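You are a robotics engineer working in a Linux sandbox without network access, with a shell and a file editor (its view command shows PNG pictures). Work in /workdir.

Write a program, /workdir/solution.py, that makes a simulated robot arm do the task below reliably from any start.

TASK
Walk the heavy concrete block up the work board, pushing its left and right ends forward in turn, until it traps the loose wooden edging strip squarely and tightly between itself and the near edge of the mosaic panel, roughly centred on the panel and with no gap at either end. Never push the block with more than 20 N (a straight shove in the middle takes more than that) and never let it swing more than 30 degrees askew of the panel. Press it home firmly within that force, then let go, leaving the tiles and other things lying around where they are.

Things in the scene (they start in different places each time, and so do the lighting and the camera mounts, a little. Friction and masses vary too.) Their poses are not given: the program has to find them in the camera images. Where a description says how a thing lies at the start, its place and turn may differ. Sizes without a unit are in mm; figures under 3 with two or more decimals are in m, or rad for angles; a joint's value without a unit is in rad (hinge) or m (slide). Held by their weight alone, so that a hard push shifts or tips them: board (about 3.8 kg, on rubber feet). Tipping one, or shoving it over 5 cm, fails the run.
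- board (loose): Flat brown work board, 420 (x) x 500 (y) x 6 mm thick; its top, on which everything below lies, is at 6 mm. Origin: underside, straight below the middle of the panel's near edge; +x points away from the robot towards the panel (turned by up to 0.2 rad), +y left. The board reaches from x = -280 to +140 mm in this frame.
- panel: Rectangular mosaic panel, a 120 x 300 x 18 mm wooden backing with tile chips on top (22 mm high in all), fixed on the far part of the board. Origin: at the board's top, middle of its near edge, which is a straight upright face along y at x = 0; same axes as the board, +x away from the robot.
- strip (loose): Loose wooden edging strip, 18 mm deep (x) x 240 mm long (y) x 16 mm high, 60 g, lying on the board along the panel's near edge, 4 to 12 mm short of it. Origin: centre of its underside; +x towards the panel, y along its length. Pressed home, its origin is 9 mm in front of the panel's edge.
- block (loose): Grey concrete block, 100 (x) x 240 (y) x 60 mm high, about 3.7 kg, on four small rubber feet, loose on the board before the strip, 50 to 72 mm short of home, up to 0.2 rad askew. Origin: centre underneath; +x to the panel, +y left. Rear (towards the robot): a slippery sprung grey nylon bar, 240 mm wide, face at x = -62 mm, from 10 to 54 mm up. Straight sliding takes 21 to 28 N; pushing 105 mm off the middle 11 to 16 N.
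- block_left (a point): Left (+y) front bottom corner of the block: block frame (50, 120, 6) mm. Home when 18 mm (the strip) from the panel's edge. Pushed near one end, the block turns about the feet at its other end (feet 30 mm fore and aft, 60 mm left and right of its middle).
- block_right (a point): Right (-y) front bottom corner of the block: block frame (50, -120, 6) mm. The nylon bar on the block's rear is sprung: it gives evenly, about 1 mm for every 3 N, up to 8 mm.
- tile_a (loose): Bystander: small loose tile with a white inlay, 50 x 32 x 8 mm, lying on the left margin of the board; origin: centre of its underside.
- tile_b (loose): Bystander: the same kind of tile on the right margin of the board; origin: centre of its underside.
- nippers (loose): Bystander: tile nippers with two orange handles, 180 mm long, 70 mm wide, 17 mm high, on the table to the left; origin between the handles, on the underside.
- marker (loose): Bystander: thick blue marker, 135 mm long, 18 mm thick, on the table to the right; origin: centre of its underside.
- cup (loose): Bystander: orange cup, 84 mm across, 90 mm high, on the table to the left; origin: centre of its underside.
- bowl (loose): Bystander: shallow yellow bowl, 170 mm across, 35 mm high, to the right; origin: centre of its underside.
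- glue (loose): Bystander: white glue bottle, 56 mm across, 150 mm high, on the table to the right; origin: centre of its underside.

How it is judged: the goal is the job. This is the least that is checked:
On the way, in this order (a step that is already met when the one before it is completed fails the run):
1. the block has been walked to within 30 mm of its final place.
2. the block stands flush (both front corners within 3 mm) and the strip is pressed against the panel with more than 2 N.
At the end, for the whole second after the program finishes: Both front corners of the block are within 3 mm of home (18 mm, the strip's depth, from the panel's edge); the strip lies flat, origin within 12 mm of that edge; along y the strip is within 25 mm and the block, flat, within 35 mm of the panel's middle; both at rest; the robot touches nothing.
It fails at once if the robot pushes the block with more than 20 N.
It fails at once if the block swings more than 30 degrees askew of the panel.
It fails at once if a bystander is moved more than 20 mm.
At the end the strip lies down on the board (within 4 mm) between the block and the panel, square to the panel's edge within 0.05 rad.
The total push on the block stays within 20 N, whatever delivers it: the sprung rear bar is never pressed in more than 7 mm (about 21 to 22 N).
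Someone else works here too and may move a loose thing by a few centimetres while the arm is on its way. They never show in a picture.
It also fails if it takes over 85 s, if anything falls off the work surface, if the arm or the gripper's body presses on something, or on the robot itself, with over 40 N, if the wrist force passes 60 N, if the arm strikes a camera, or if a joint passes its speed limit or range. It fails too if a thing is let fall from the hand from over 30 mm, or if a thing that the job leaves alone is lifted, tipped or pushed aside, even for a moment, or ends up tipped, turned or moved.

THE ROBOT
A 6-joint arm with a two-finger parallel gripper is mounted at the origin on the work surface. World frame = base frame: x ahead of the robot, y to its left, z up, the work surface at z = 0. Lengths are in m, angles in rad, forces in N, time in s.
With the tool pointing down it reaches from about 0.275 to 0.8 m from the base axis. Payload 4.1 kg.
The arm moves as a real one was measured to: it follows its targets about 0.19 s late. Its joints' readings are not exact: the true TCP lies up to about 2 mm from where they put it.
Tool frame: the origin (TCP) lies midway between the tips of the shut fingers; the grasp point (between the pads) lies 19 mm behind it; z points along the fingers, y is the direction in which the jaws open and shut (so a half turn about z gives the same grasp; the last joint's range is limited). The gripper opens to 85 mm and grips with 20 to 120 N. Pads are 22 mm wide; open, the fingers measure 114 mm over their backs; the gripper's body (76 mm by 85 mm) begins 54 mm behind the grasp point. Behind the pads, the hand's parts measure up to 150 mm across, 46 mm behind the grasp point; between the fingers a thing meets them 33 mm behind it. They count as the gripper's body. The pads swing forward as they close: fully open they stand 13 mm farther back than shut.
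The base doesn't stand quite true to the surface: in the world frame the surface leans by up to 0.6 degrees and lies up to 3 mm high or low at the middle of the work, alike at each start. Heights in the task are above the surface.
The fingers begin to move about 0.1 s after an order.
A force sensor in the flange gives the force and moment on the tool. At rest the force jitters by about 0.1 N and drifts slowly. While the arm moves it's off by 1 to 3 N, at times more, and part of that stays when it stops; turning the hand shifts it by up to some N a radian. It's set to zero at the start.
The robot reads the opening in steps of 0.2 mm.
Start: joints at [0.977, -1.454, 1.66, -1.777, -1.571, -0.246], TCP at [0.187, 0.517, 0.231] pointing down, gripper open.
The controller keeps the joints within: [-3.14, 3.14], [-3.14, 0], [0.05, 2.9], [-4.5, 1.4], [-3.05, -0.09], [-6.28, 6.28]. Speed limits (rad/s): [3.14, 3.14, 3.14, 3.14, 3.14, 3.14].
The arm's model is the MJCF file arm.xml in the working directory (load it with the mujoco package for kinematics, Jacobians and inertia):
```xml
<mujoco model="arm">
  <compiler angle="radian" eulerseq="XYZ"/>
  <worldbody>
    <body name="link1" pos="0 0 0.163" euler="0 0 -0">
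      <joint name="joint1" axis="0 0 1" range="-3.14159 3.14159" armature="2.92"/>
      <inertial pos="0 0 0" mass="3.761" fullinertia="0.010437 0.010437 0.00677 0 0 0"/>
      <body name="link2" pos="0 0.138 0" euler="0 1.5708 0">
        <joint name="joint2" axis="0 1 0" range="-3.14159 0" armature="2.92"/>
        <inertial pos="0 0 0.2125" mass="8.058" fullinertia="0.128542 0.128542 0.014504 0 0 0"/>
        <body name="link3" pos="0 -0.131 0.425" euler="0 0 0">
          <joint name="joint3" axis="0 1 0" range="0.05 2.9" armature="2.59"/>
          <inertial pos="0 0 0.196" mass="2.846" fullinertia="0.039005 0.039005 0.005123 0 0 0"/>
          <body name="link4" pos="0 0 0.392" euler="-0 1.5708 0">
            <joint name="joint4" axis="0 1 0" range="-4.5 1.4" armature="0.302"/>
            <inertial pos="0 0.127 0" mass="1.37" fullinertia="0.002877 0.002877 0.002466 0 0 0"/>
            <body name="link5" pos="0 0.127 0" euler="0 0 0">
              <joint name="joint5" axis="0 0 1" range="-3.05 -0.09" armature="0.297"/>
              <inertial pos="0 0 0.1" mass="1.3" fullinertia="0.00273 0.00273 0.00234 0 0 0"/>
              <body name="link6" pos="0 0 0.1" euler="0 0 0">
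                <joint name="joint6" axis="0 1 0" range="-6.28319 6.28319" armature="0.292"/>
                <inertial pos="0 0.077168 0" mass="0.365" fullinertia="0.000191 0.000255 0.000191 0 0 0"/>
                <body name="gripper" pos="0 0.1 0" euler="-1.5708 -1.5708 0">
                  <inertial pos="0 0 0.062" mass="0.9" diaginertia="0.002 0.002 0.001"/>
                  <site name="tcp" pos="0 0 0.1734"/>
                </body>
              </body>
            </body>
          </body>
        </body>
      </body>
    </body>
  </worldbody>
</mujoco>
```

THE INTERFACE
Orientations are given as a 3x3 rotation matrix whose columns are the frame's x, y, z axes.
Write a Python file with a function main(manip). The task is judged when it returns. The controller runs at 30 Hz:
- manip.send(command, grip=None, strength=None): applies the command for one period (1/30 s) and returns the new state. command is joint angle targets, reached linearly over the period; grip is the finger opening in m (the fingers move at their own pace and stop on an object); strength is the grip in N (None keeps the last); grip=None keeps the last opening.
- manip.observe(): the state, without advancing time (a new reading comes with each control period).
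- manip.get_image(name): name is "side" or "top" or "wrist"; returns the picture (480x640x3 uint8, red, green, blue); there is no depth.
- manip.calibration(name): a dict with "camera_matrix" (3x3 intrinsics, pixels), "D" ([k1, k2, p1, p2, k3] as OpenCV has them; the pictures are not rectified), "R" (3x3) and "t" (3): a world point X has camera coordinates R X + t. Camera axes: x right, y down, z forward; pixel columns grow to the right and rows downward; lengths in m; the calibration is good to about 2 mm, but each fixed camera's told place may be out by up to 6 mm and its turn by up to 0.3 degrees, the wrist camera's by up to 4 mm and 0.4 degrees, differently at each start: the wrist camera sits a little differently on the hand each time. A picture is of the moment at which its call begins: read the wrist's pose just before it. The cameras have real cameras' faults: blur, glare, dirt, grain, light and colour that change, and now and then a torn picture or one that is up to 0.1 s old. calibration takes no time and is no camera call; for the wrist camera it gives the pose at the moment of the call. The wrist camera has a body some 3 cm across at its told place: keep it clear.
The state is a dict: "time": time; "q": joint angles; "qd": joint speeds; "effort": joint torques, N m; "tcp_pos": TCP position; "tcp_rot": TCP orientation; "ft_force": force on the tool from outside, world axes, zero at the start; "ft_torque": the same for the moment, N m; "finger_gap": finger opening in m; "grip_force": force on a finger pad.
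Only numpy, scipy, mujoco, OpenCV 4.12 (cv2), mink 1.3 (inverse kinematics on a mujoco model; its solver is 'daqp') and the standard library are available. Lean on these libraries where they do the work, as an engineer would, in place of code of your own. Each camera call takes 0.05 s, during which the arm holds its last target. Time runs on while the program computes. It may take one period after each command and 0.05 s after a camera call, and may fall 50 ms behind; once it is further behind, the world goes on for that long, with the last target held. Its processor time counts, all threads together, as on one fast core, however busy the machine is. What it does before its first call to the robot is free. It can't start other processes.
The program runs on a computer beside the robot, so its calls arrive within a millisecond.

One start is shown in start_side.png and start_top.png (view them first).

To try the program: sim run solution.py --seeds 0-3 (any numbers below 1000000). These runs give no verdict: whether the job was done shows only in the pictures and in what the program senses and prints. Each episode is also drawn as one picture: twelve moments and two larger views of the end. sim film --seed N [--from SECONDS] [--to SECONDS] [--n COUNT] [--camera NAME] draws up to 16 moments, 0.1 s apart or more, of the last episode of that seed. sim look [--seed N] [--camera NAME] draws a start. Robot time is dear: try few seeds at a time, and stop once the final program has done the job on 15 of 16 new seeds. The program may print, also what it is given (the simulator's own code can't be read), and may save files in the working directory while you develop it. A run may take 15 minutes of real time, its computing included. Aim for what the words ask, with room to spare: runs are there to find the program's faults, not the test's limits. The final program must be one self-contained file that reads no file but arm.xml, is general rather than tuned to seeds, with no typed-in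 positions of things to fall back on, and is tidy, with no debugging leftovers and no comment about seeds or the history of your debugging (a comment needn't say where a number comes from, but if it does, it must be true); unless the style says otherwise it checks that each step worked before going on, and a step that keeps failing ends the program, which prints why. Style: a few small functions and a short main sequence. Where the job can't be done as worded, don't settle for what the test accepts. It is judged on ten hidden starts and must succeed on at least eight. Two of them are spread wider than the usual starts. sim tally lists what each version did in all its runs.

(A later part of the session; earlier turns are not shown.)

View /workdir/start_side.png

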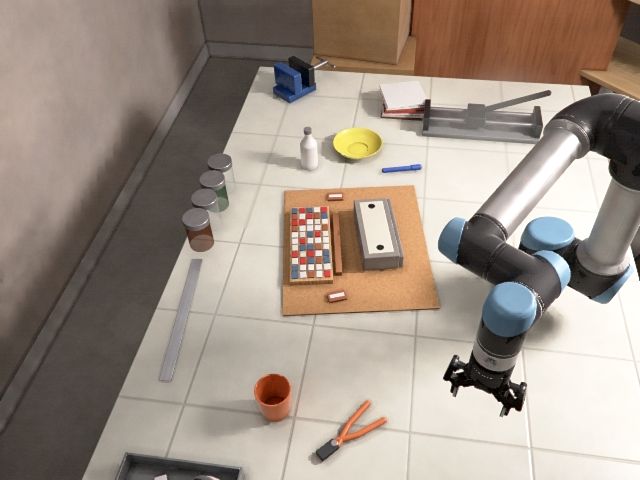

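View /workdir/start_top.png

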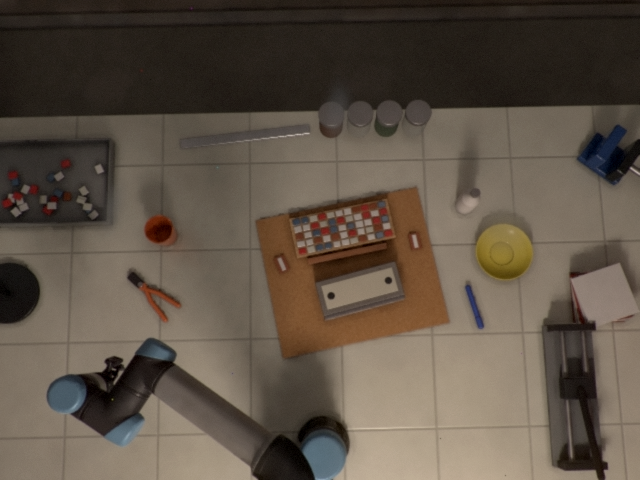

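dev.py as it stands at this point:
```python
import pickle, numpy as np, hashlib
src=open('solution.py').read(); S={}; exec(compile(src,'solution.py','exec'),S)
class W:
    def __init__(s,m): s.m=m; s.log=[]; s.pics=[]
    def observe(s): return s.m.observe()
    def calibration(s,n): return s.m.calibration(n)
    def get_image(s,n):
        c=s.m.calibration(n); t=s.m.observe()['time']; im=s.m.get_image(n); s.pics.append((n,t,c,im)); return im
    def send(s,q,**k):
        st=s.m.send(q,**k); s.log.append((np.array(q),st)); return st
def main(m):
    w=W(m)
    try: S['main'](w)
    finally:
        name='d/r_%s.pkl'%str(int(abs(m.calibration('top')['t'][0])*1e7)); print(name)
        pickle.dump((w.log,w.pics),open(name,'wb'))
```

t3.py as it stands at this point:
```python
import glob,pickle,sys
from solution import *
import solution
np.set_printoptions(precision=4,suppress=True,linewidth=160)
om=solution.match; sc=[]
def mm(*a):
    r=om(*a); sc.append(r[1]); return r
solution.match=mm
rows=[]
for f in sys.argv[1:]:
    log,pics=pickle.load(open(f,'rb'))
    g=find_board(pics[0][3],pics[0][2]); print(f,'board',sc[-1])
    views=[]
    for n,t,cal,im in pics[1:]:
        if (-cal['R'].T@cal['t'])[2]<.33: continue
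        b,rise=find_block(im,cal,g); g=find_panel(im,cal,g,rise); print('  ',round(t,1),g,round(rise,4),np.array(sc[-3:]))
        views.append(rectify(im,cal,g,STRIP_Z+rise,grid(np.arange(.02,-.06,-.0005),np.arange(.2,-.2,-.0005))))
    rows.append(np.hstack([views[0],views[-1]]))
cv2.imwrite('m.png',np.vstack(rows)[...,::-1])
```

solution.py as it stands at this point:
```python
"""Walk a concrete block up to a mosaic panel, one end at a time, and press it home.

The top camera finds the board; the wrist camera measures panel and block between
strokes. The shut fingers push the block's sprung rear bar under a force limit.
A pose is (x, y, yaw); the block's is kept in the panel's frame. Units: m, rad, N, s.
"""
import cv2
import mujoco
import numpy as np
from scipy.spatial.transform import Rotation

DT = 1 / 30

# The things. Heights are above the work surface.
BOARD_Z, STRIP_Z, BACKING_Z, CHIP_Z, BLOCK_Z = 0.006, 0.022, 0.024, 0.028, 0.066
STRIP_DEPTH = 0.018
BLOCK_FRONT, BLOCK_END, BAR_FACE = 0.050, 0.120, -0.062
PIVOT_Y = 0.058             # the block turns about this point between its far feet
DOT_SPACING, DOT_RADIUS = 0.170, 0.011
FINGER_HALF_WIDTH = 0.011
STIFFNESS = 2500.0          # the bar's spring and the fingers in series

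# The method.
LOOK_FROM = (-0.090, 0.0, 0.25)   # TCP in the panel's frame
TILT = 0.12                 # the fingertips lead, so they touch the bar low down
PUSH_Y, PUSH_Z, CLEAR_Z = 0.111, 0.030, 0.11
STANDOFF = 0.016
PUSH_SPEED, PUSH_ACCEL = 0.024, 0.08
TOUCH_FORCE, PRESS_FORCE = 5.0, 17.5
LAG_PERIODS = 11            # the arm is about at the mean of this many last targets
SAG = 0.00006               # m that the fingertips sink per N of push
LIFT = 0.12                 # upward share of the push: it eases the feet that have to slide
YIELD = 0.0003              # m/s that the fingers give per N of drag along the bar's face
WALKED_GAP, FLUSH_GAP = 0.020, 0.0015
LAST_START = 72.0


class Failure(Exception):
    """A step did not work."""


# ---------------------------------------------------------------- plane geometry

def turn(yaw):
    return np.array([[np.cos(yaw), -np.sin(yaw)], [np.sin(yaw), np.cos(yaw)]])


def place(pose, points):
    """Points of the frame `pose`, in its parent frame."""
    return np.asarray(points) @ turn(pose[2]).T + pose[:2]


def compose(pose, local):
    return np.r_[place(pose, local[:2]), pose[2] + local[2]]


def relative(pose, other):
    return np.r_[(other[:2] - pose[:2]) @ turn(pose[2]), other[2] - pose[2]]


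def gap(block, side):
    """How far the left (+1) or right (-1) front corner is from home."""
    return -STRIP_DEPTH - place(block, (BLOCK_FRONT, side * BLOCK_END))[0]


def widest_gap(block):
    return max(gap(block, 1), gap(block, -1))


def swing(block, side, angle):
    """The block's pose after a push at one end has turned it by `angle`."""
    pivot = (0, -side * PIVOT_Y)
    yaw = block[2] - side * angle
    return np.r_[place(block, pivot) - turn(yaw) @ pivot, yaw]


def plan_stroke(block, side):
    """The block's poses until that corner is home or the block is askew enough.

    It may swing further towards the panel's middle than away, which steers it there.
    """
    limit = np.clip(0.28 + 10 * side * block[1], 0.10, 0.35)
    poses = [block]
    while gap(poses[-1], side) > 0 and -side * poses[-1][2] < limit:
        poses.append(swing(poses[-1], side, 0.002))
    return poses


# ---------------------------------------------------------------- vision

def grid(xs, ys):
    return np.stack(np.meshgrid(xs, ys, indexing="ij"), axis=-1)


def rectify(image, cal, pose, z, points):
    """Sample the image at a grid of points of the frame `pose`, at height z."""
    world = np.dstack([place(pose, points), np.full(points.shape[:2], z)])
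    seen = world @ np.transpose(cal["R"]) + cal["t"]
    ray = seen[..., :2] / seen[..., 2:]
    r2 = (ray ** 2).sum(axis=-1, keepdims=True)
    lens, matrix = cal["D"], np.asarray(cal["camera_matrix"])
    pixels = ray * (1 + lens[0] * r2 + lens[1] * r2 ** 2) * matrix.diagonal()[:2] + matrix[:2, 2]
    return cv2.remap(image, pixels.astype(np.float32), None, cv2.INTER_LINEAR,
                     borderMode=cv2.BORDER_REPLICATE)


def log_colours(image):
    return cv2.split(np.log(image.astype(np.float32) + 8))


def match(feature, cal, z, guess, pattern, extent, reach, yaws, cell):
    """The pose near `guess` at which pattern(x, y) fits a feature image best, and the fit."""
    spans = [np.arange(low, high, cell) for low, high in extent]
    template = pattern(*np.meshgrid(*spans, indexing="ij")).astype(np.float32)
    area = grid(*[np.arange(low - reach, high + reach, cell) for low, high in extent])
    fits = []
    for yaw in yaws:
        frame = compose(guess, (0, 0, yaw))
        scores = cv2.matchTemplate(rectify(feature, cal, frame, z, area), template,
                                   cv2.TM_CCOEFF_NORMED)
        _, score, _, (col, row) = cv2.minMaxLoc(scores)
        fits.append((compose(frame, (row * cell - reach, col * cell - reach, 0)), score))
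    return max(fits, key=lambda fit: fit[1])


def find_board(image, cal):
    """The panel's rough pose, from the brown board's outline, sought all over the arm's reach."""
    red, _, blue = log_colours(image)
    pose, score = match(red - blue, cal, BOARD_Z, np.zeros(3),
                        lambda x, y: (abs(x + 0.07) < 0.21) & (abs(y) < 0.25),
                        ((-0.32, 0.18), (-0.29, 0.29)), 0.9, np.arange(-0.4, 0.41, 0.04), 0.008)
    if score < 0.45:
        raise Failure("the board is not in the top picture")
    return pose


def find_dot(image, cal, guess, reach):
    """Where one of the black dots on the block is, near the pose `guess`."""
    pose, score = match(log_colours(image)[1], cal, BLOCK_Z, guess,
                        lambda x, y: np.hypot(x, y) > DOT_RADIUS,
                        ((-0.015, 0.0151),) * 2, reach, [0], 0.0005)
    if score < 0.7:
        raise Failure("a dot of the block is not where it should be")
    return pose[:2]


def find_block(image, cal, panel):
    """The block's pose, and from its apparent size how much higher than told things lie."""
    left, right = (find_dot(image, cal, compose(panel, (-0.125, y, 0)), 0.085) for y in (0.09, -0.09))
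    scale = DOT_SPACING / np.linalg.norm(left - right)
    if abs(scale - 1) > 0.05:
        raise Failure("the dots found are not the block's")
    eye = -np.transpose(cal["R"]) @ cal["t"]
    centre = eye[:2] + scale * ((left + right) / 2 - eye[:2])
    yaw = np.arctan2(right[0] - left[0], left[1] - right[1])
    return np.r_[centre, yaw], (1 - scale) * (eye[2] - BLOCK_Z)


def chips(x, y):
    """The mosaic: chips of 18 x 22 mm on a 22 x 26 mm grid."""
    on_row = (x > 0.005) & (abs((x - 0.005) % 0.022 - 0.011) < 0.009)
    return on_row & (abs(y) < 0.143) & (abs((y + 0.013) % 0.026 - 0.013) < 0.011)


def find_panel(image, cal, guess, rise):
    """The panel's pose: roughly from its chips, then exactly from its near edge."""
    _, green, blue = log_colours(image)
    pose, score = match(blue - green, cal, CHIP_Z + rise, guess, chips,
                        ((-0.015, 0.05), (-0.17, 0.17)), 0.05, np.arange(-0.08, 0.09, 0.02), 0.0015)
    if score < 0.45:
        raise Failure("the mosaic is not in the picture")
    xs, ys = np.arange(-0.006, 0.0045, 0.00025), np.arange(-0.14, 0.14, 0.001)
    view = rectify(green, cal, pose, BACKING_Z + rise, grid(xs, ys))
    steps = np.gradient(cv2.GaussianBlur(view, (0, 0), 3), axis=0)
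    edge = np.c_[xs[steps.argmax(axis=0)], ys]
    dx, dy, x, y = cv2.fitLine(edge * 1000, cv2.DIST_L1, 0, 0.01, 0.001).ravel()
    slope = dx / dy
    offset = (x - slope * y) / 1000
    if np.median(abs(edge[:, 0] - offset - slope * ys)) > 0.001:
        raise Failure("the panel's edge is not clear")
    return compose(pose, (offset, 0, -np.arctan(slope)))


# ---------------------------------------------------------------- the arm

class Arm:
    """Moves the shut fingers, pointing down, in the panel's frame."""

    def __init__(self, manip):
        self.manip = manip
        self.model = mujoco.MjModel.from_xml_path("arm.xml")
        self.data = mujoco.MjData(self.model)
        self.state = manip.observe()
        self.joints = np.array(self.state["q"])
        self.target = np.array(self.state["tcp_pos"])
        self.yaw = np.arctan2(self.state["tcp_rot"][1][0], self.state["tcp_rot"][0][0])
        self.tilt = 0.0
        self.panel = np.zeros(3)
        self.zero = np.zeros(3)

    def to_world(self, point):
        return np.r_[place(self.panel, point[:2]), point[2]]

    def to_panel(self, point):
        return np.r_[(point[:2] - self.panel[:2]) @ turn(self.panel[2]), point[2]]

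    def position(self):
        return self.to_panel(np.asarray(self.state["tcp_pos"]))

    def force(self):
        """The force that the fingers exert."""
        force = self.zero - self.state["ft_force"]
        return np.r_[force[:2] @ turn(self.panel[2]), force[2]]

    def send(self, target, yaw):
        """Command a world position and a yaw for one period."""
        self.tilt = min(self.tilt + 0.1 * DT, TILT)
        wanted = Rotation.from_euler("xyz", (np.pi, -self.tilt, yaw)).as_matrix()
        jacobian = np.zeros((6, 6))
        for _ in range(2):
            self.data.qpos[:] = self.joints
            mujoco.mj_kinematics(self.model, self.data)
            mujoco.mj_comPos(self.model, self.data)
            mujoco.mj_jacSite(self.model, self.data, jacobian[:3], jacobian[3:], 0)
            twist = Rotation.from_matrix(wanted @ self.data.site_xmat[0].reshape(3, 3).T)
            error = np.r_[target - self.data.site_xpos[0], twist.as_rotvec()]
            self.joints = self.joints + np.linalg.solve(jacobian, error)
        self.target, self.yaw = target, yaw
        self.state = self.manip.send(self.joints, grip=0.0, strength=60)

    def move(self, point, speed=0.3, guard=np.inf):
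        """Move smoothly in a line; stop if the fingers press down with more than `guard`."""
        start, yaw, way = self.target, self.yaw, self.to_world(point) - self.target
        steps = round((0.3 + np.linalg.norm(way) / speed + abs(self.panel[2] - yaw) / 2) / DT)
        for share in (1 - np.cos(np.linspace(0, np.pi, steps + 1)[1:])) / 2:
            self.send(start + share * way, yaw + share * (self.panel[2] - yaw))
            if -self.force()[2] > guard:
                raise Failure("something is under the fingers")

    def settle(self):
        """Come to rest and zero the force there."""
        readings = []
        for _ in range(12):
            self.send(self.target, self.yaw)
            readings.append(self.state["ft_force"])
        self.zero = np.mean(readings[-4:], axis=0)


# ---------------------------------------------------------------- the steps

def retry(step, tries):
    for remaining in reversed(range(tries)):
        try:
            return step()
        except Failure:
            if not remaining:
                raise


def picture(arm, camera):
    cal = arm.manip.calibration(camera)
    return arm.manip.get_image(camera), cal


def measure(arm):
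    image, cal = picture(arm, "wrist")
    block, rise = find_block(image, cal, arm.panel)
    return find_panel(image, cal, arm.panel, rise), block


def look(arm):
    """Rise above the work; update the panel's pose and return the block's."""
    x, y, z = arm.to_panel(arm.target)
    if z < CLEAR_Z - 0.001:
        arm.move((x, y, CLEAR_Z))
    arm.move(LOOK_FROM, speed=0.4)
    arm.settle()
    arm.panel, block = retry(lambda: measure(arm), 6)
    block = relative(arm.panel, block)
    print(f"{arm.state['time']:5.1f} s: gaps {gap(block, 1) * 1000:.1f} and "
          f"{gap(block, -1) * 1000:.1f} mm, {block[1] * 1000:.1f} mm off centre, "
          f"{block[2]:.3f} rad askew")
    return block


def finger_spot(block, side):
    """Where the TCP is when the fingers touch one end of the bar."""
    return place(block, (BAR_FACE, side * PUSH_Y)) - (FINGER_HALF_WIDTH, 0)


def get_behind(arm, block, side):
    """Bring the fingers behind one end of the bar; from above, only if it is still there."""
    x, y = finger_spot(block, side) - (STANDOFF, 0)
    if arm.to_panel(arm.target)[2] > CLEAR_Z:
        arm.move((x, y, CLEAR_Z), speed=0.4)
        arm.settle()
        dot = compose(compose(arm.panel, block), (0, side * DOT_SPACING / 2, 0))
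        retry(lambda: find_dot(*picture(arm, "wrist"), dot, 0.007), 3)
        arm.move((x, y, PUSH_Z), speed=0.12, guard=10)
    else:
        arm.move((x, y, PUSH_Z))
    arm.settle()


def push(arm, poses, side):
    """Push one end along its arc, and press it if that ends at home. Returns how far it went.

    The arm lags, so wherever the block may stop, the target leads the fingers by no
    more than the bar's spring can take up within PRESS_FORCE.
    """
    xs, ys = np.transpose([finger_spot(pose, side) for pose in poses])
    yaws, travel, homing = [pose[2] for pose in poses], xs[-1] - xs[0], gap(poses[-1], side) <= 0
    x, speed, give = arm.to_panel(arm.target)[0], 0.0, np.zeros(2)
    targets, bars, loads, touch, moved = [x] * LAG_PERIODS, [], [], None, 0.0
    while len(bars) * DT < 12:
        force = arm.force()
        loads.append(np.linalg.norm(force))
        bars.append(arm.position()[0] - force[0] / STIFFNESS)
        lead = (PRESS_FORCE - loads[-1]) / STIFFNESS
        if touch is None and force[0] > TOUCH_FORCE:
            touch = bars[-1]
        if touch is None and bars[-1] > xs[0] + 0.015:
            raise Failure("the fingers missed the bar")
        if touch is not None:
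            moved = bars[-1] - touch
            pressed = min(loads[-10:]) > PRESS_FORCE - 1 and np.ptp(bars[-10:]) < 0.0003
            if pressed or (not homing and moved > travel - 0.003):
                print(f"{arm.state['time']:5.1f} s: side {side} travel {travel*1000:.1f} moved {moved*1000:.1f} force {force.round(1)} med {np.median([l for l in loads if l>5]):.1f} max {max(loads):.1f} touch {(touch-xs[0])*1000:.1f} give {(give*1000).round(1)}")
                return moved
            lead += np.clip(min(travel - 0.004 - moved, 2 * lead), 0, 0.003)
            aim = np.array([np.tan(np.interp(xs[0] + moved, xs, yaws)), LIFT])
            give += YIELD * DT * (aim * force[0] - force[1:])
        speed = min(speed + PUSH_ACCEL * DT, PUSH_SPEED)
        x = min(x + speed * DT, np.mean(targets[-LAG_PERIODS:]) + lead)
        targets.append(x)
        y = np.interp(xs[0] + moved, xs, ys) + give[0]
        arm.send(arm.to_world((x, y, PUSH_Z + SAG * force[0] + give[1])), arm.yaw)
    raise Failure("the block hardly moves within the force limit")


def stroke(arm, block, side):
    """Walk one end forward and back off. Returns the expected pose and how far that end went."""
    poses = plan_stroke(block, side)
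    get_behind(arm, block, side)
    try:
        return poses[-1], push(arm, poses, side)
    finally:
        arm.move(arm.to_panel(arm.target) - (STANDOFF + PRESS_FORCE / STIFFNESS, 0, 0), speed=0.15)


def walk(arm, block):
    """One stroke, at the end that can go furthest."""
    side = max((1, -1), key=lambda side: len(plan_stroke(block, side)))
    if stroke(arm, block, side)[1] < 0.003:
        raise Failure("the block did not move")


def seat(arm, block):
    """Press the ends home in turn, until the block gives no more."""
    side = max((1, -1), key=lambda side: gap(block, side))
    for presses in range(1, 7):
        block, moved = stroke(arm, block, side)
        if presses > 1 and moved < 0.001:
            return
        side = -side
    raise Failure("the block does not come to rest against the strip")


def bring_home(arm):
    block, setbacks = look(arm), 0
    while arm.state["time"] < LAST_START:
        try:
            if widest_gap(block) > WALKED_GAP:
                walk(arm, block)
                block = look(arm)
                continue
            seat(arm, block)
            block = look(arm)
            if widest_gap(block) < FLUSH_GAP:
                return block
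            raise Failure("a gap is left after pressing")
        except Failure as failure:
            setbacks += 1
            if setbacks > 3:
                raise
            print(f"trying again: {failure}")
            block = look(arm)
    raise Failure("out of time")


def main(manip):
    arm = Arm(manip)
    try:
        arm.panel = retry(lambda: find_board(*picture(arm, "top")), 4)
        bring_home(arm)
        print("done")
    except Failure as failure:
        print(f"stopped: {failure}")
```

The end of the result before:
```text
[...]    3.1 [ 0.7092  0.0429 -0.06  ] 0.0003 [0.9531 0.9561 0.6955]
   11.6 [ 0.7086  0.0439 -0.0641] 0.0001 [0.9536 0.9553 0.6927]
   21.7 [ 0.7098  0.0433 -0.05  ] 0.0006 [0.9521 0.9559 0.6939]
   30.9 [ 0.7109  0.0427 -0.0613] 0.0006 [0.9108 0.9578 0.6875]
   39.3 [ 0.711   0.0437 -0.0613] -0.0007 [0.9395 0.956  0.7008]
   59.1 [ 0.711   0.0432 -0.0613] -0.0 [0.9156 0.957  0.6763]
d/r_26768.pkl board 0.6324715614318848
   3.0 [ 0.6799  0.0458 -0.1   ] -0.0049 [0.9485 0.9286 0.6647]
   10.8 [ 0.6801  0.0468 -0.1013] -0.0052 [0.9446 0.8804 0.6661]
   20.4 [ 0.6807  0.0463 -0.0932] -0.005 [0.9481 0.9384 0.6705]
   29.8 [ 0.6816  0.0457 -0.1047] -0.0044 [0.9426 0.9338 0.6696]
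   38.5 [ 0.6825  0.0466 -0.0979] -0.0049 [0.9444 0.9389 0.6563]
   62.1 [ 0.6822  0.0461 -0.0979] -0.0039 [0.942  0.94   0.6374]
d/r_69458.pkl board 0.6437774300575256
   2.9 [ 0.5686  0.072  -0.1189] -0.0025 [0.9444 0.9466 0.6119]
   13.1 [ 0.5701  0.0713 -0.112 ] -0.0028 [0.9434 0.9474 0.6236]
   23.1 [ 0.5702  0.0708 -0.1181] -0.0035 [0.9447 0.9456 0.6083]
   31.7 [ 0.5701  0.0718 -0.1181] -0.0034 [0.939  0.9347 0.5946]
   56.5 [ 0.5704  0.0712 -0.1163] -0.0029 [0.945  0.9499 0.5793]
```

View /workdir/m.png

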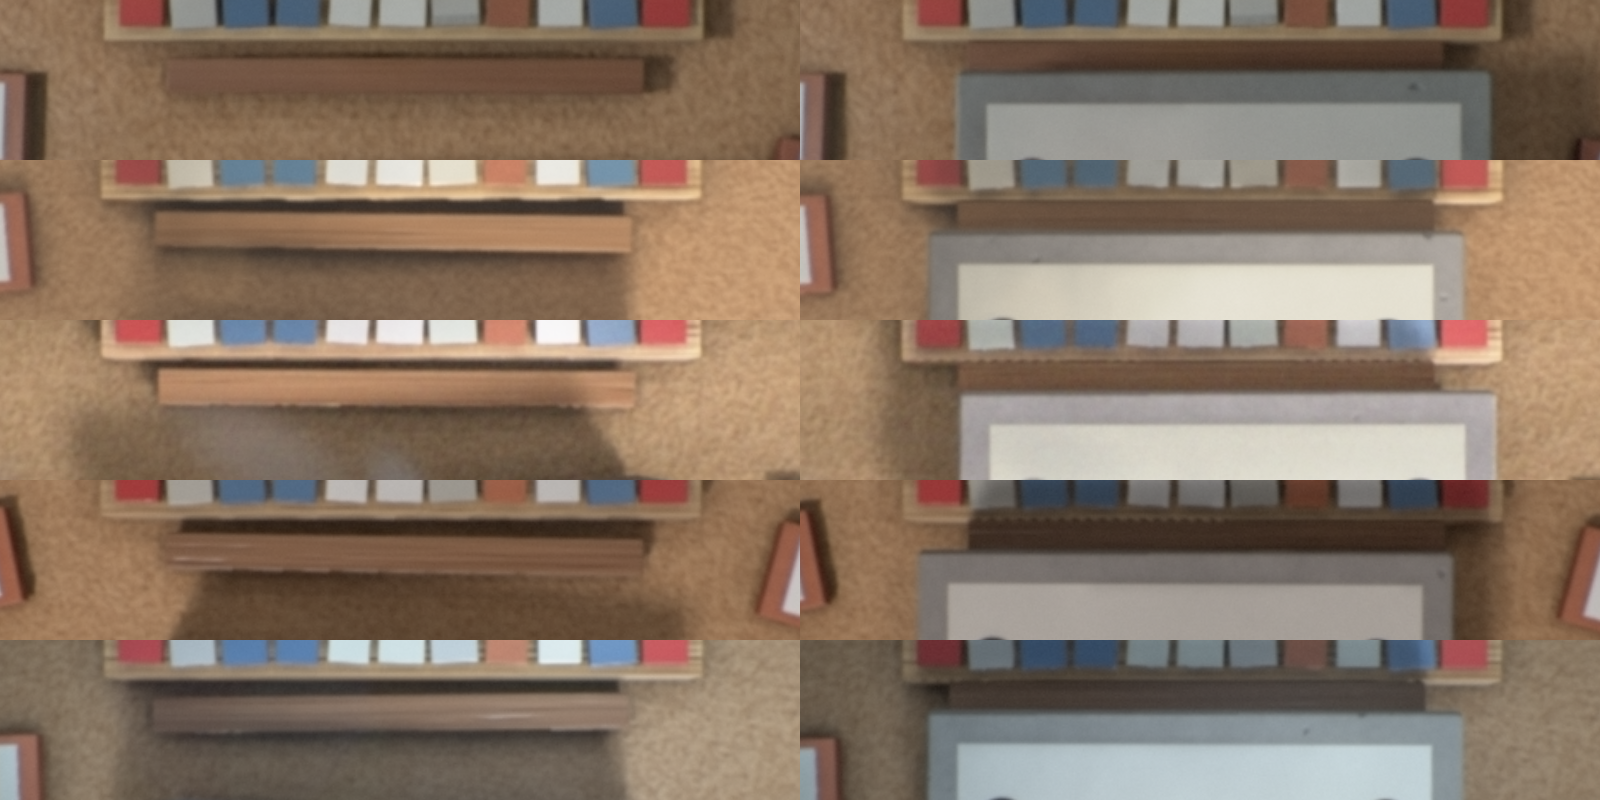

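```bash
cd /workdir; cat > solution.py <<'E'
"""Walk a concrete block up to a mosaic panel, one end at a time, and press it home.

The top camera finds the board; the wrist camera measures panel and block between
strokes. The shut fingers push the block's sprung rear bar under a force limit.
A pose is (x, y, yaw); the block's is kept in the panel's frame. A side is +1 for
the left end and -1 for the right. Units: m, rad, N, s.
"""
import cv2
import mujoco
import numpy as np
from scipy.spatial.transform import Rotation
from scipy.stats import theilslopes

DT = 1 / 30
LAG_PERIODS = 11            # the arm stands about at the mean of this many last targets

# The things. Heights are above the work surface.
BOARD_Z, STRIP_Z, BACKING_Z, CHIP_Z, BLOCK_Z = 0.006, 0.022, 0.024, 0.028, 0.066
STRIP_DEPTH, STRIP_LENGTH = 0.018, 0.240
BLOCK_FRONT, BLOCK_END, BAR_FACE = 0.050, 0.120, -0.062
PIVOT_Y = 0.045             # the block turns about a point this far towards its other end
DOT_SPACING, DOT_RADIUS = 0.170, 0.011
FINGER_HALF_WIDTH = 0.011
STIFFNESS = 2500.0          # the bar's spring and the fingers in series

# Where the fingers go.
LOOK_FROM = (-0.090, 0.0, 0.25)
TILT = 0.12                 # the fingertips lead, so they touch the bar low down
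PUSH_Y, PUSH_Z, HOVER_Z = 0.111, 0.028, 0.11
STANDOFF = 0.016

# How they push.
PUSH_SPEED, PUSH_ACCEL = 0.024, 0.1
TOUCH_FORCE, PRESS_FORCE = 5.0, 17.5
WIND_UP = 0.007             # what bar and arm give before the block slides
CLIMB = 0.2                 # slope of the approach, against the arm's sag under load
LIFT = 0.12                 # upward share of the push: it eases the feet that have to slide
YIELD = 0.0003              # m/s that the fingers give per N of drag along the bar's face

# When a step is done.
WALKED_GAP, FLUSH_GAP = 0.042, 0.002
STRIP_CENTRED, BLOCK_CENTRED = 0.025, 0.035
LAST_STROKE_TIME = 76.0


class Failure(Exception):
    """A step did not work."""


# ---------------------------------------------------------------- plane geometry

def turn(yaw):
    return np.array([[np.cos(yaw), -np.sin(yaw)], [np.sin(yaw), np.cos(yaw)]])


def place(pose, points):
    """Points of the frame `pose`, in its parent frame."""
    return np.asarray(points) @ turn(pose[2]).T + pose[:2]


def compose(pose, local):
    return np.r_[place(pose, local[:2]), pose[2] + local[2]]


def relative(pose, other):
    return np.r_[(other[:2] - pose[:2]) @ turn(pose[2]), other[2] - pose[2]]


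def gap(block, side):
    """How far a front corner of the block is from home."""
    return -STRIP_DEPTH - place(block, (BLOCK_FRONT, side * BLOCK_END))[0]


def widest_gap(block):
    return max(abs(gap(block, 1)), abs(gap(block, -1)))


def finger_spot(block, side, back=0.0):
    """Where the TCP is with the fingers `back` behind one end of the bar."""
    return place(block, (BAR_FACE - FINGER_HALF_WIDTH - back, side * PUSH_Y))


def swing(block, side, angle):
    """The block's pose after a push at one end has turned it by `angle`."""
    pivot = (0, -side * PIVOT_Y)
    yaw = block[2] - side * angle
    return np.r_[place(block, pivot) - turn(yaw) @ pivot, yaw]


def plan_stroke(block, side):
    """The block's poses until that corner is home or the block is askew enough.

    It may swing further towards the panel's middle than away, which steers it there.
    """
    limit = np.clip(0.30 + 8 * side * block[1], 0.14, 0.35)
    poses = [block]
    while gap(poses[-1], side) > 0 and -side * poses[-1][2] < limit:
        poses.append(swing(poses[-1], side, 0.002))
    return poses


# ---------------------------------------------------------------- vision

def grid(xs, ys):
    return np.stack(np.meshgrid(xs, ys, indexing="ij"), axis=-1)


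def log_colours(image):
    return cv2.split(np.log(image.astype(np.float32) + 8))


def rectify(image, cal, pose, z, points):
    """Sample the image at a grid of points of the frame `pose`, at height z."""
    world = np.dstack([place(pose, points), np.full(points.shape[:2], z)])
    seen = world @ np.transpose(cal["R"]) + cal["t"]
    ray = seen[..., :2] / seen[..., 2:]
    r2 = (ray ** 2).sum(axis=-1, keepdims=True)
    lens, matrix = cal["D"], np.asarray(cal["camera_matrix"])
    pixels = ray * (1 + lens[0] * r2 + lens[1] * r2 ** 2) * matrix.diagonal()[:2] + matrix[:2, 2]
    return cv2.remap(image, pixels.astype(np.float32), None, cv2.INTER_LINEAR,
                     borderMode=cv2.BORDER_REPLICATE)


def match(feature, cal, z, guess, pattern, extent, reach, cell, yaws=(0,)):
    """The pose near `guess` at which pattern(x, y) fits a feature image best, and its score."""
    spans = [np.arange(low, high, cell) for low, high in extent]
    template = pattern(*np.meshgrid(*spans, indexing="ij")).astype(np.float32)
    area = grid(*[np.arange(low - reach, high + reach, cell) for low, high in extent])
    fits = []
    for yaw in yaws:
        frame = compose(guess, (0, 0, yaw))
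        view = rectify(feature, cal, frame, z, area)
        _, score, _, (col, row) = cv2.minMaxLoc(cv2.matchTemplate(view, template, cv2.TM_CCOEFF_NORMED))
        fits.append((compose(frame, (row * cell - reach, col * cell - reach, 0)), score))
    return max(fits, key=lambda fit: fit[1])


def find_board(image, cal):
    """The panel's rough pose from the brown board's outline, sought all round the robot."""
    red, _, blue = log_colours(image)
    pose, score = match(red - blue, cal, BOARD_Z, np.zeros(3),
                        lambda x, y: (abs(x + 0.07) < 0.21) & (abs(y) < 0.25),
                        extent=((-0.32, 0.18), (-0.29, 0.29)), reach=0.9, cell=0.008,
                        yaws=np.linspace(-0.4, 0.4, 21))
    if score < 0.4:
        raise Failure("the board is not in the top picture")
    return pose


def find_dot(image, cal, guess, reach):
    """Where one of the two black dots on the block is, near the pose `guess`."""
    pose, score = match(log_colours(image)[1], cal, BLOCK_Z, guess,
                        lambda x, y: np.hypot(x, y) > DOT_RADIUS,
                        extent=((-0.015, 0.0151),) * 2, reach=reach, cell=0.0005)
    if score < 0.7:
        raise Failure("a dot of the block is not where it should be")
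    return pose[:2]


def find_block(image, cal, panel):
    """The block's pose, and from its apparent size how much higher than told things lie."""
    left, right = (find_dot(image, cal, compose(panel, (-0.125, y, 0)), 0.085) for y in (0.09, -0.09))
    scale = DOT_SPACING / np.linalg.norm(left - right)
    if abs(scale - 1) > 0.04:
        raise Failure("the dots found are not the block's")
    eye = -np.transpose(cal["R"]) @ cal["t"]
    centre = eye[:2] + scale * ((left + right) / 2 - eye[:2])
    yaw = np.arctan2(right[0] - left[0], left[1] - right[1])
    return np.r_[centre, yaw], (1 - scale) * (eye[2] - BLOCK_Z)


def chips(x, y):
    """The mosaic: chips of 18 x 22 mm on a 22 x 26 mm grid."""
    on_row = (x > 0.005) & (abs((x - 0.005) % 0.022 - 0.011) < 0.009)
    return on_row & (abs(y) < 0.143) & (abs((y + 0.013) % 0.026 - 0.013) < 0.011)


def find_panel(image, cal, guess, rise):
    """The panel's pose: roughly from its chips, then exactly from its near edge."""
    _, green, blue = log_colours(image)
    pose, score = match(blue - green, cal, CHIP_Z + rise, guess, chips,
                        extent=((-0.015, 0.05), (-0.17, 0.17)), reach=0.06, cell=0.0015,
                        yaws=np.linspace(-0.1, 0.1, 11))
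    if score < 0.4:
        raise Failure("the mosaic is not in the picture")
    xs, ys = np.arange(-0.005, 0.004, 0.0002), np.arange(-0.14, 0.14, 0.001)
    view = cv2.GaussianBlur(rectify(green, cal, pose, BACKING_Z + rise, grid(xs, ys)), (0, 0), 3)
    edge = xs[np.gradient(view, axis=0).argmax(axis=0)]
    slope, offset, _, _ = theilslopes(edge, ys, method="joint")
    if np.median(abs(edge - offset - slope * ys)) > 0.001:
        raise Failure("the panel's edge is not clear")
    return compose(pose, (offset, 0, -np.arctan(slope)))


def find_strip(image, cal, panel):
    """How far left of the panel's middle the trapped strip lies, from the steps at its ends."""
    ys, span = np.arange(-0.18, 0.18, 0.001), round(STRIP_LENGTH / 0.001)
    band = grid(np.arange(-0.011, -0.003, 0.001), ys)
    profile = rectify(cv2.merge(log_colours(image)), cal, panel, STRIP_Z, band).mean(axis=0)
    steps = np.linalg.norm(np.gradient(cv2.GaussianBlur(profile, (1, 7), 0), axis=0), axis=1)
    return ys[np.argmax(steps[:-span] * steps[span:])] + STRIP_LENGTH / 2


# ---------------------------------------------------------------- the arm

class Arm:
    """Moves the shut fingers in the panel's frame, the wrist camera towards the panel."""

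    def __init__(self, manip):
        self.manip = manip
        self.model = mujoco.MjModel.from_xml_path("arm.xml")
        self.data = mujoco.MjData(self.model)
        self.state = manip.observe()
        self.joints = np.array(self.state["q"])
        self.target = np.array(self.state["tcp_pos"])
        self.yaw = np.arctan2(self.state["tcp_rot"][1][0], self.state["tcp_rot"][0][0])
        self.tilt = 0.0
        self.panel = np.zeros(3)
        self.force_zero = np.zeros(3)

    def to_world(self, point):
        return np.r_[place(self.panel, point[:2]), point[2]]

    def to_panel(self, point):
        return np.r_[(point[:2] - self.panel[:2]) @ turn(self.panel[2]), point[2]]

    def commanded(self):
        return self.to_panel(self.target)

    def position(self):
        return self.to_panel(np.asarray(self.state["tcp_pos"]))

    def force(self):
        """The force that the fingers exert."""
        force = self.force_zero - self.state["ft_force"]
        return np.r_[force[:2] @ turn(self.panel[2]), force[2]]

    def picture(self, camera):
        cal = self.manip.calibration(camera)
        return self.manip.get_image(camera), cal

    def send(self, target, yaw):
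        """Command a world position and a yaw for one period."""
        self.target, self.yaw, self.tilt = target, yaw, min(self.tilt + 0.1 * DT, TILT)
        wanted = Rotation.from_euler("xyz", (np.pi, -self.tilt, yaw)).as_matrix()
        jacobian = np.zeros((6, 6))
        for _ in range(2):
            self.data.qpos[:] = self.joints
            mujoco.mj_kinematics(self.model, self.data)
            mujoco.mj_comPos(self.model, self.data)
            mujoco.mj_jacSite(self.model, self.data, jacobian[:3], jacobian[3:], 0)
            twist = Rotation.from_matrix(wanted @ self.data.site_xmat[0].reshape(3, 3).T)
            error = np.r_[target - self.data.site_xpos[0], twist.as_rotvec()]
            self.joints = self.joints + np.linalg.solve(jacobian, error)
        self.state = self.manip.send(self.joints, grip=0.0, strength=60)

    def move(self, point, speed=0.3, guard=np.inf):
        """Move smoothly in a line; give up if the fingers press down with more than `guard`."""
        start, way = self.target, self.to_world(point) - self.target
        yaw, twist = self.yaw, self.panel[2] - self.yaw
        steps = round((0.3 + np.linalg.norm(way) / speed + abs(twist) / 2) / DT)
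        for share in (1 - np.cos(np.linspace(0, np.pi, steps + 1)[1:])) / 2:
            self.send(start + share * way, yaw + share * twist)
            if -self.force()[2] > guard:
                self.send(np.asarray(self.state["tcp_pos"]) + (0, 0, 0.005), self.yaw)
                raise Failure("something is under the fingers")

    def settle(self):
        """Come to rest and zero the force there."""
        readings = []
        for _ in range(12):
            self.send(self.target, self.yaw)
            readings.append(self.state["ft_force"])
        self.force_zero = np.mean(readings[-5:], axis=0)


# ---------------------------------------------------------------- the steps

def retry(step, tries):
    for _ in range(tries - 1):
        try:
            return step()
        except Failure:
            pass
    return step()


def measure(arm):
    """The panel's pose and the block's on it, once two wrist pictures agree on them."""
    blocks = []
    for _ in range(2):
        image, cal = arm.picture("wrist")
        block, rise = find_block(image, cal, arm.panel)
        panel = find_panel(image, cal, arm.panel, rise)
        blocks.append(relative(panel, block))
    if np.any(np.ptp(blocks, axis=0) > (0.002, 0.003, 0.015)):
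        raise Failure("the pictures disagree")
    return panel, np.mean(blocks, axis=0)


def look(arm):
    """Rise above the work; update the panel's pose and return the block's."""
    x, y, z = arm.commanded()
    if z < HOVER_Z:
        arm.move((x, y, HOVER_Z), speed=0.4)
    arm.move(LOOK_FROM, speed=0.4)
    arm.settle()
    arm.panel, block = retry(lambda: measure(arm), 5)
    print(f"{arm.state['time']:4.1f} s: gaps {gap(block, 1) * 1000:.1f} and {gap(block, -1) * 1000:.1f} mm, "
          f"{block[1] * 1000:.1f} mm off centre, {block[2]:.3f} rad askew")
    return block


def get_behind(arm, block, side):
    """Bring the fingers behind one end of the bar; from above, only if it is still there."""
    x, y = finger_spot(block, side, STANDOFF)
    if arm.commanded()[2] > HOVER_Z:
        arm.move((x, y, HOVER_Z), speed=0.4)
        arm.settle()
        dot = compose(compose(arm.panel, block), (0, side * DOT_SPACING / 2, 0))
        retry(lambda: find_dot(*arm.picture("wrist"), dot, 0.006), 3)
        arm.move((x, y, PUSH_Z), speed=0.12, guard=8)
    else:
        arm.move((x, y, PUSH_Z))
    arm.settle()


def push(arm, poses, side):
    """Push one end along its arc, and press it if that ends at home. Returns how far it went.

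    The arm lags, so wherever the block may stop, the target leads the fingers by no
    more than the bar's spring can take up within PRESS_FORCE.
    """
    spots = np.array([finger_spot(pose, side) for pose in poses])
    arc_x, arc_y = (spots - spots[0]).T
    normals = np.tan([pose[2] for pose in poses])
    homing = gap(poses[-1], side) <= 0
    start = arm.commanded()
    targets, bars, loads = [start[0]] * LAG_PERIODS, [], []
    touch, moved, give = np.inf, 0.0, np.zeros(3)
    for period in range(1, round(12 / DT)):
        force = arm.force()
        loads.append(np.linalg.norm(force))
        bars.append(arm.position()[0] - force[0] / STIFFNESS)
        if touch < np.inf:
            moved = bars[-1] - touch
            aim = force[0] * np.array([1, np.interp(moved, arc_x, normals), LIFT])
            give += YIELD * DT * (aim - force)
        elif force[0] > TOUCH_FORCE:
            touch = bars[-1]
        elif bars[-1] > spots[0, 0] + 0.015:
            raise Failure("the fingers missed the bar")

        pressed = min(loads[-10:]) > PRESS_FORCE - 1 and np.ptp(bars[-10:]) < 0.0003
        if pressed or (not homing and moved > arc_x[-1] - 0.003):
            return moved

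        lead = (PRESS_FORCE - loads[-1]) / STIFFNESS
        if 0.002 < moved < arc_x[-1] - 0.005:       # sliding, and well short of the strip
            lead += np.clip(lead, 0, 0.002)
        speed = min(PUSH_ACCEL * period * DT, PUSH_SPEED)
        x = min(targets[-1] + speed * DT, np.mean(targets[-LAG_PERIODS:]) + lead)
        targets.append(x)
        wound = min(x, touch + WIND_UP)
        approach = (wound - start[0]) * np.array([1, normals[0], CLIMB])
        along_arc = (x - wound, np.interp(x - wound, arc_x, arc_y), 0)
        arm.send(arm.to_world(start + approach + along_arc + give), arm.yaw)
    raise Failure("the block hardly moves within the force limit")


def stroke(arm, block, side):
    """Walk one end forward and back off. Returns the expected pose and how far that end went."""
    poses = plan_stroke(block, side)
    get_behind(arm, block, side)
    try:
        return poses[-1], push(arm, poses, side)
    finally:
        arm.move(arm.commanded() - (STANDOFF + WIND_UP, 0, 0), speed=0.15)


def walk(arm, block):
    """One stroke, at the end that can go furthest."""
    side = max((1, -1), key=lambda side: len(plan_stroke(block, side)))
    _, moved = stroke(arm, block, side)
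    if moved < 0.003:
        raise Failure("the block did not move")


def seat(arm, block):
    """Press the ends home in turn, until the block gives no more or the time is used up."""
    side = max((1, -1), key=lambda side: gap(block, side))
    block, moved = stroke(arm, block, side)
    while arm.state["time"] < LAST_STROKE_TIME:
        side = -side
        block, moved = stroke(arm, block, side)
        if moved < 0.0012:
            break


def bring_home(arm):
    """Look, then walk or seat the block, until it is seen flush after seating."""
    seated, setbacks = False, 0
    while True:
        block = look(arm)
        if seated and widest_gap(block) < FLUSH_GAP:
            return block
        if arm.state["time"] > LAST_STROKE_TIME:
            raise Failure("out of time")
        try:
            if seated:
                seated = False
                raise Failure("a gap is left after pressing")
            if widest_gap(block) > WALKED_GAP:
                walk(arm, block)
            else:
                seat(arm, block)
                seated = True
        except Failure as failure:
            setbacks += 1
            if setbacks > 3:
                raise
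            print(f"trying again: {failure}")


def check_centred(arm, block):
    strip = np.median([find_strip(*arm.picture("wrist"), arm.panel) for _ in range(3)])
    offsets = f"the strip is {strip * 1000:.0f} mm and the block {block[1] * 1000:.0f} mm off centre"
    if abs(strip) > STRIP_CENTRED or abs(block[1]) > BLOCK_CENTRED:
        raise Failure(f"flush, but {offsets}")
    print(f"done: {offsets}")


def main(manip):
    arm = Arm(manip)
    try:
        arm.panel = retry(lambda: find_board(*arm.picture("top")), 4)
        block = bring_home(arm)
        check_centred(arm, block)
    except Failure as failure:
        print(f"stopped: {failure}")
E
cat > dev.py <<'E'
import pickle, numpy as np
src=open('solution.py').read(); S={}; exec(compile(src,'solution.py','exec'),S)
class W:
    def __init__(s,m): s.m=m; s.log=[]; s.pics=[]
    def observe(s): return s.m.observe()
    def calibration(s,n): return s.m.calibration(n)
    def get_image(s,n):
        c=s.m.calibration(n); t=s.m.observe()['time']; im=s.m.get_image(n); s.pics.append((n,t,c,im)); return im
    def send(s,q,**k):
        st=s.m.send(q,**k); s.log.append((np.array(q),st)); return st
def main(m):
    w=W(m); op=S['push']
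    def push(arm,poses,side):
        i=len(w.log); mv=op(arm,poses,side)
        F=np.array([arm.force_zero-s['ft_force'] for q,s in w.log[i:]]); L=np.linalg.norm(F,axis=1); j=np.argmax(L>5)
        tr=S['finger_spot'](poses[-1],side)[0]-S['finger_spot'](poses[0],side)[0]
        print(f"     {arm.state['time']:.1f} side {side} plan {tr*1e3:.1f} moved {mv*1e3:.1f} first {L[j:j+15].max():.1f} med {np.median(L[j:]):.1f} max {L.max():.1f} Fz {F[j:,2].min():.1f}..{F[j:,2].max():.1f} end {arm.force().round(1)}")
        return mv
    S['push']=push
    try: S['main'](w)
    finally:
        S['push']=op
        name='d/r_%s.pkl'%str(int(abs(m.calibration('top')['t'][0])*1e7)); print(name)
        pickle.dump((w.log,w.pics),open(name,'wb'))
E
sed -i 's/def mm(\*a):/def mm(*a,**k):/; s/om(\*a)/om(*a,**k)/; s/^    rows.append/    print("strip",find_strip(im,cal,g))\n    rows.append/' t3.py; python t3.py d/r_*.pkl; sim run dev.py --seeds 1,8,9,10
```

```text
d/r_141256.pkl board 0.6456086039543152
   2.7 [0.6648 0.1318 0.1694] -0.0029 [0.9584 0.9565 0.6749]
   11.7 [0.6649 0.1318 0.1694] -0.0033 [0.9578 0.9544 0.6826]
   22.5 [0.665  0.1319 0.1694] -0.0029 [0.9622 0.956  0.675 ]
   31.5 [0.6649 0.1318 0.1694] -0.0031 [0.96   0.9555 0.674 ]
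   52.4 [0.665  0.1319 0.1694] -0.003 [0.9597 0.9561 0.6461]
strip 5.551115123125783e-17
d/r_209659.pkl board 0.5982158184051514
   3.1 [ 0.61   -0.0302 -0.18  ] -0.0034 [0.9492 0.9459 0.6866]
   12.3 [ 0.6094 -0.03   -0.1722] -0.0038 [0.9473 0.9397 0.6703]
   22.6 [ 0.6111 -0.0303 -0.1795] -0.004 [0.9482 0.94   0.7071]
   31.9 [ 0.611  -0.0303 -0.1785] -0.0041 [0.9456 0.9374 0.71  ]
   39.9 [ 0.6113 -0.0304 -0.1785] -0.0037 [0.9473 0.943  0.7022]
   67.7 [ 0.6112 -0.0304 -0.1785] -0.0039 [0.948  0.943  0.6797]
strip 5.551115123125783e-17
d/r_260900.pkl board 0.6489351391792297
   3.1 [ 0.709   0.0434 -0.06  ] 0.0003 [0.9531 0.9561 0.6974]
   11.6 [ 0.7085  0.0434 -0.0626] 0.0001 [0.9524 0.9556 0.6956]
   21.7 [ 0.7102  0.0433 -0.0582] 0.0001 [0.9521 0.9552 0.7001]
   30.9 [ 0.7109  0.0432 -0.0611] 0.0004 [0.9109 0.9575 0.6982]
   39.3 [ 0.711   0.0432 -0.0611] -0.0007 [0.94   0.9558 0.7026]
   59.1 [ 0.7109  0.0432 -0.0611] -0.0 [0.9155 0.9577 0.6771]
strip 0.0020000000000000573
d/r_26768.pkl board 0.6324715614318848
   3.0 [ 0.68    0.0463 -0.1   ] -0.0049 [0.9485 0.9286 0.674 ]
   10.8 [ 0.6799  0.0463 -0.1011] -0.0052 [0.9447 0.8804 0.6736]
   20.4 [ 0.6805  0.0463 -0.0958] -0.005 [0.9474 0.9379 0.6694]
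   29.8 [ 0.6817  0.0462 -0.1035] -0.0045 [0.9416 0.9341 0.6737]
   38.5 [ 0.6825  0.0461 -0.0986] -0.005 [0.9444 0.9389 0.6659]
   62.1 [ 0.6824  0.0461 -0.0986] -0.0039 [0.9413 0.9403 0.6376]
strip -0.00599999999999995
d/r_69458.pkl board 0.6437774300575256
   2.9 [ 0.5684  0.071  -0.1188] -0.0025 [0.9444 0.9466 0.6054]
   13.1 [ 0.5699  0.0708 -0.1144] -0.0028 [0.9431 0.9473 0.6208]
   23.1 [ 0.5702  0.0708 -0.1177] -0.0035 [0.946  0.9442 0.6123]
   31.7 [ 0.57    0.0708 -0.1191] -0.0034 [0.9384 0.9346 0.5931]
   56.5 [ 0.5703  0.0707 -0.1173] -0.0029 [0.9448 0.9501 0.5811]
strip 0.006000000000000061
seed 1: ran (57.26 s, 0.29 s of it while the program computed)
  peaks (forces smoothed over 0.04 s; joint_speed as a share of its limit): {'wrist_N': 17.76, 'joint_speed': 0.33}
  printed:
     2.7 s: gaps 60.6 and 58.2 mm, -14.0 mm off centre, 0.010 rad askew
         9.5 side -1 plan 56.7 moved 54.1 first 12.0 med 10.8 max 12.0 Fz -0.1..3.9 end [10.   1.1  1.1]
    11.7 s: gaps 90.2 and 4.8 mm, -14.3 mm off centre, 0.364 rad askew
         19.9 side 1 plan 79.5 moved 82.0 first 11.0 med 9.8 max 17.1 Fz -2.2..3.5 end [16.9 -0.5 -0.4]
    22.1 s: gaps -0.7 and 47.8 mm, -8.0 mm off centre, -0.203 rad askew
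         29.0 side -1 plan 43.1 moved 44.0 first 11.5 med 10.9 max 17.1 Fz -2.0..2.9 end [16.9 -0.5  0.2]
    31.1 s: gaps 22.1 and -0.7 mm, -11.3 mm off centre, 0.095 rad askew
         36.9 side 1 plan 20.6 moved 21.5 first 11.0 med 10.5 max 17.2 Fz -2.4..3.1 end [17.1  1.7 -0.3]
         41.5 side -1 plan 8.7 moved 10.0 first 12.7 med 11.7 max 17.3 Fz -2.4..3.6 end [17.2 -0.6 -1. ]
         45.6 side 1 plan 4.0 moved 4.5 first 11.8 med 13.1 max 16.9 Fz -2.1..2.1 end [16.8  2.2 -0.6]
         49.6 side -1 plan 1.9 moved 1.6 first 16.2 med 15.4 max 17.5 Fz -1.5..2.3 end [17.5 -0.7  0.2]
         53.5 side 1 plan 0.6 moved 0.8 first 16.7 med 16.0 max 17.4 Fz -1.7..1.0 end [17.4  0.1  0.2]
    55.7 s: gaps -0.5 and 0.2 mm, -10.8 mm off centre, -0.003 rad askew
    done: the strip is 0 mm and the block -11 mm off centre
    d/r_141256.pkl
seed 8: ran (59.38 s, 0.28 s of it while the program computed)
  peaks (forces smoothed over 0.04 s; joint_speed as a share of its limit): {'wrist_N': 17.4, 'joint_speed': 0.34}
  printed:
     3.0 s: gaps 55.6 and 80.0 mm, 0.3 mm off centre, -0.102 rad askew
         10.1 side -1 plan 64.5 moved 61.6 first 11.5 med 10.7 max 11.6 Fz -0.4..2.9 end [10.9  0.   0.6]
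    12.2 s: gaps 88.6 and 16.5 mm, -1.9 mm off centre, 0.305 rad askew
         21.0 side 1 plan 81.8 moved 84.9 first 11.1 med 10.4 max 17.5 Fz -1.4..3.3 end [17.4 -2.3  0. ]
    23.2 s: gaps -0.6 and 62.0 mm, 2.0 mm off centre, -0.264 rad askew
         30.7 side -1 plan 55.1 moved 57.0 first 10.9 med 10.6 max 17.0 Fz -2.2..3.3 end [16.9  0.7  0.9]
    32.8 s: gaps 28.8 and -0.1 mm, -2.4 mm off centre, 0.121 rad askew
         38.9 side 1 plan 26.7 moved 27.6 first 11.1 med 10.9 max 17.4 Fz -2.7..3.6 end [17.2  0.8 -0.1]
         43.6 side -1 plan 12.1 moved 13.3 first 11.7 med 11.1 max 17.2 Fz -3.0..2.6 end [17.  -0.6  0.6]
         47.8 side 1 plan 5.6 moved 5.7 first 11.7 med 11.7 max 17.4 Fz -1.7..2.7 end [17.   2.6 -0.2]
         51.8 side -1 plan 2.5 moved 2.6 first 14.5 med 14.0 max 17.5 Fz -1.5..3.4 end [17.4 -1.3 -0.3]
         55.6 side 1 plan 0.9 moved 1.0 first 16.9 med 15.5 max 17.4 Fz -1.6..1.4 end [17.4  0.3 -0.2]
    57.8 s: gaps -0.6 and 0.4 mm, -1.9 mm off centre, -0.004 rad askew
    done: the strip is 0 mm and the block -2 mm off centre
    d/r_342741.pkl
seed 9: ran (4.8 s, 0.1 s of it while the program computed)
  peaks (forces smoothed over 0.04 s; joint_speed as a share of its limit): {'wrist_N': 0.6, 'joint_speed': 0.33}
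  printed:
    stopped: a dot of the block is not where it should be
    d/r_70592.pkl
seed 10: ran (57.67 s, 0.27 s of it while the program computed)
  peaks (forces smoothed over 0.04 s; joint_speed as a share of its limit): {'wrist_N': 17.65, 'joint_speed': 0.35}
  printed:
     3.2 s: gaps 52.6 and 68.2 mm, 12.9 mm off centre, -0.065 rad askew
         9.4 side 1 plan 47.8 moved 45.1 first 12.8 med 10.5 max 12.8 Fz -0.3..2.8 end [ 9.8 -1.1  0.9]
    11.6 s: gaps 9.9 and 92.4 mm, 13.5 mm off centre, -0.351 rad askew
         19.1 side -1 plan 80.5 moved 77.7 first 11.8 med 10.4 max 11.8 Fz -0.7..2.9 end [10.3  0.   0.6]
    21.3 s: gaps 53.3 and 4.6 mm, 4.4 mm off centre, 0.204 rad askew
         28.5 side 1 plan 49.0 moved 52.3 first 11.5 med 10.8 max 17.2 Fz -2.0..3.0 end [16.9 -1.5 -0.5]
    30.7 s: gaps -1.8 and 31.4 mm, 8.8 mm off centre, -0.139 rad askew
         36.9 side -1 plan 28.6 moved 29.6 first 10.7 med 10.5 max 17.3 Fz -2.4..3.0 end [17.3 -0.5 -0.8]
         41.5 side 1 plan 11.2 moved 13.8 first 11.8 med 11.1 max 17.3 Fz -1.9..2.4 end [17.2  0.2  0.1]
         45.9 side -1 plan 5.3 moved 6.1 first 12.4 med 12.4 max 17.4 Fz -2.6..2.5 end [17.4 -0.9 -0.2]
         50.0 side 1 plan 2.5 moved 2.6 first 15.2 med 15.2 max 17.3 Fz -1.4..2.3 end [17.2  1.3  0.2]
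         53.9 side -1 plan 0.9 moved 0.9 first 16.9 med 15.2 max 17.5 Fz -0.9..1.6 end [17.2  0.2  0.6]
    56.0 s: gaps 0.5 and -0.7 mm, 5.5 mm off centre, 0.005 rad askew
    done: the strip is 9 mm and the block 5 mm off centre
    d/r_288929.pkl
seed 1 drawn, picture: /workdir/pics/film_17_1.png
seed 8 drawn, picture: /workdir/pics/film_17_8.png
seed 9 drawn, picture: /workdir/pics/film_17_9.png
seed 10 drawn, picture: /workdir/pics/film_17_10.png
4 run
```

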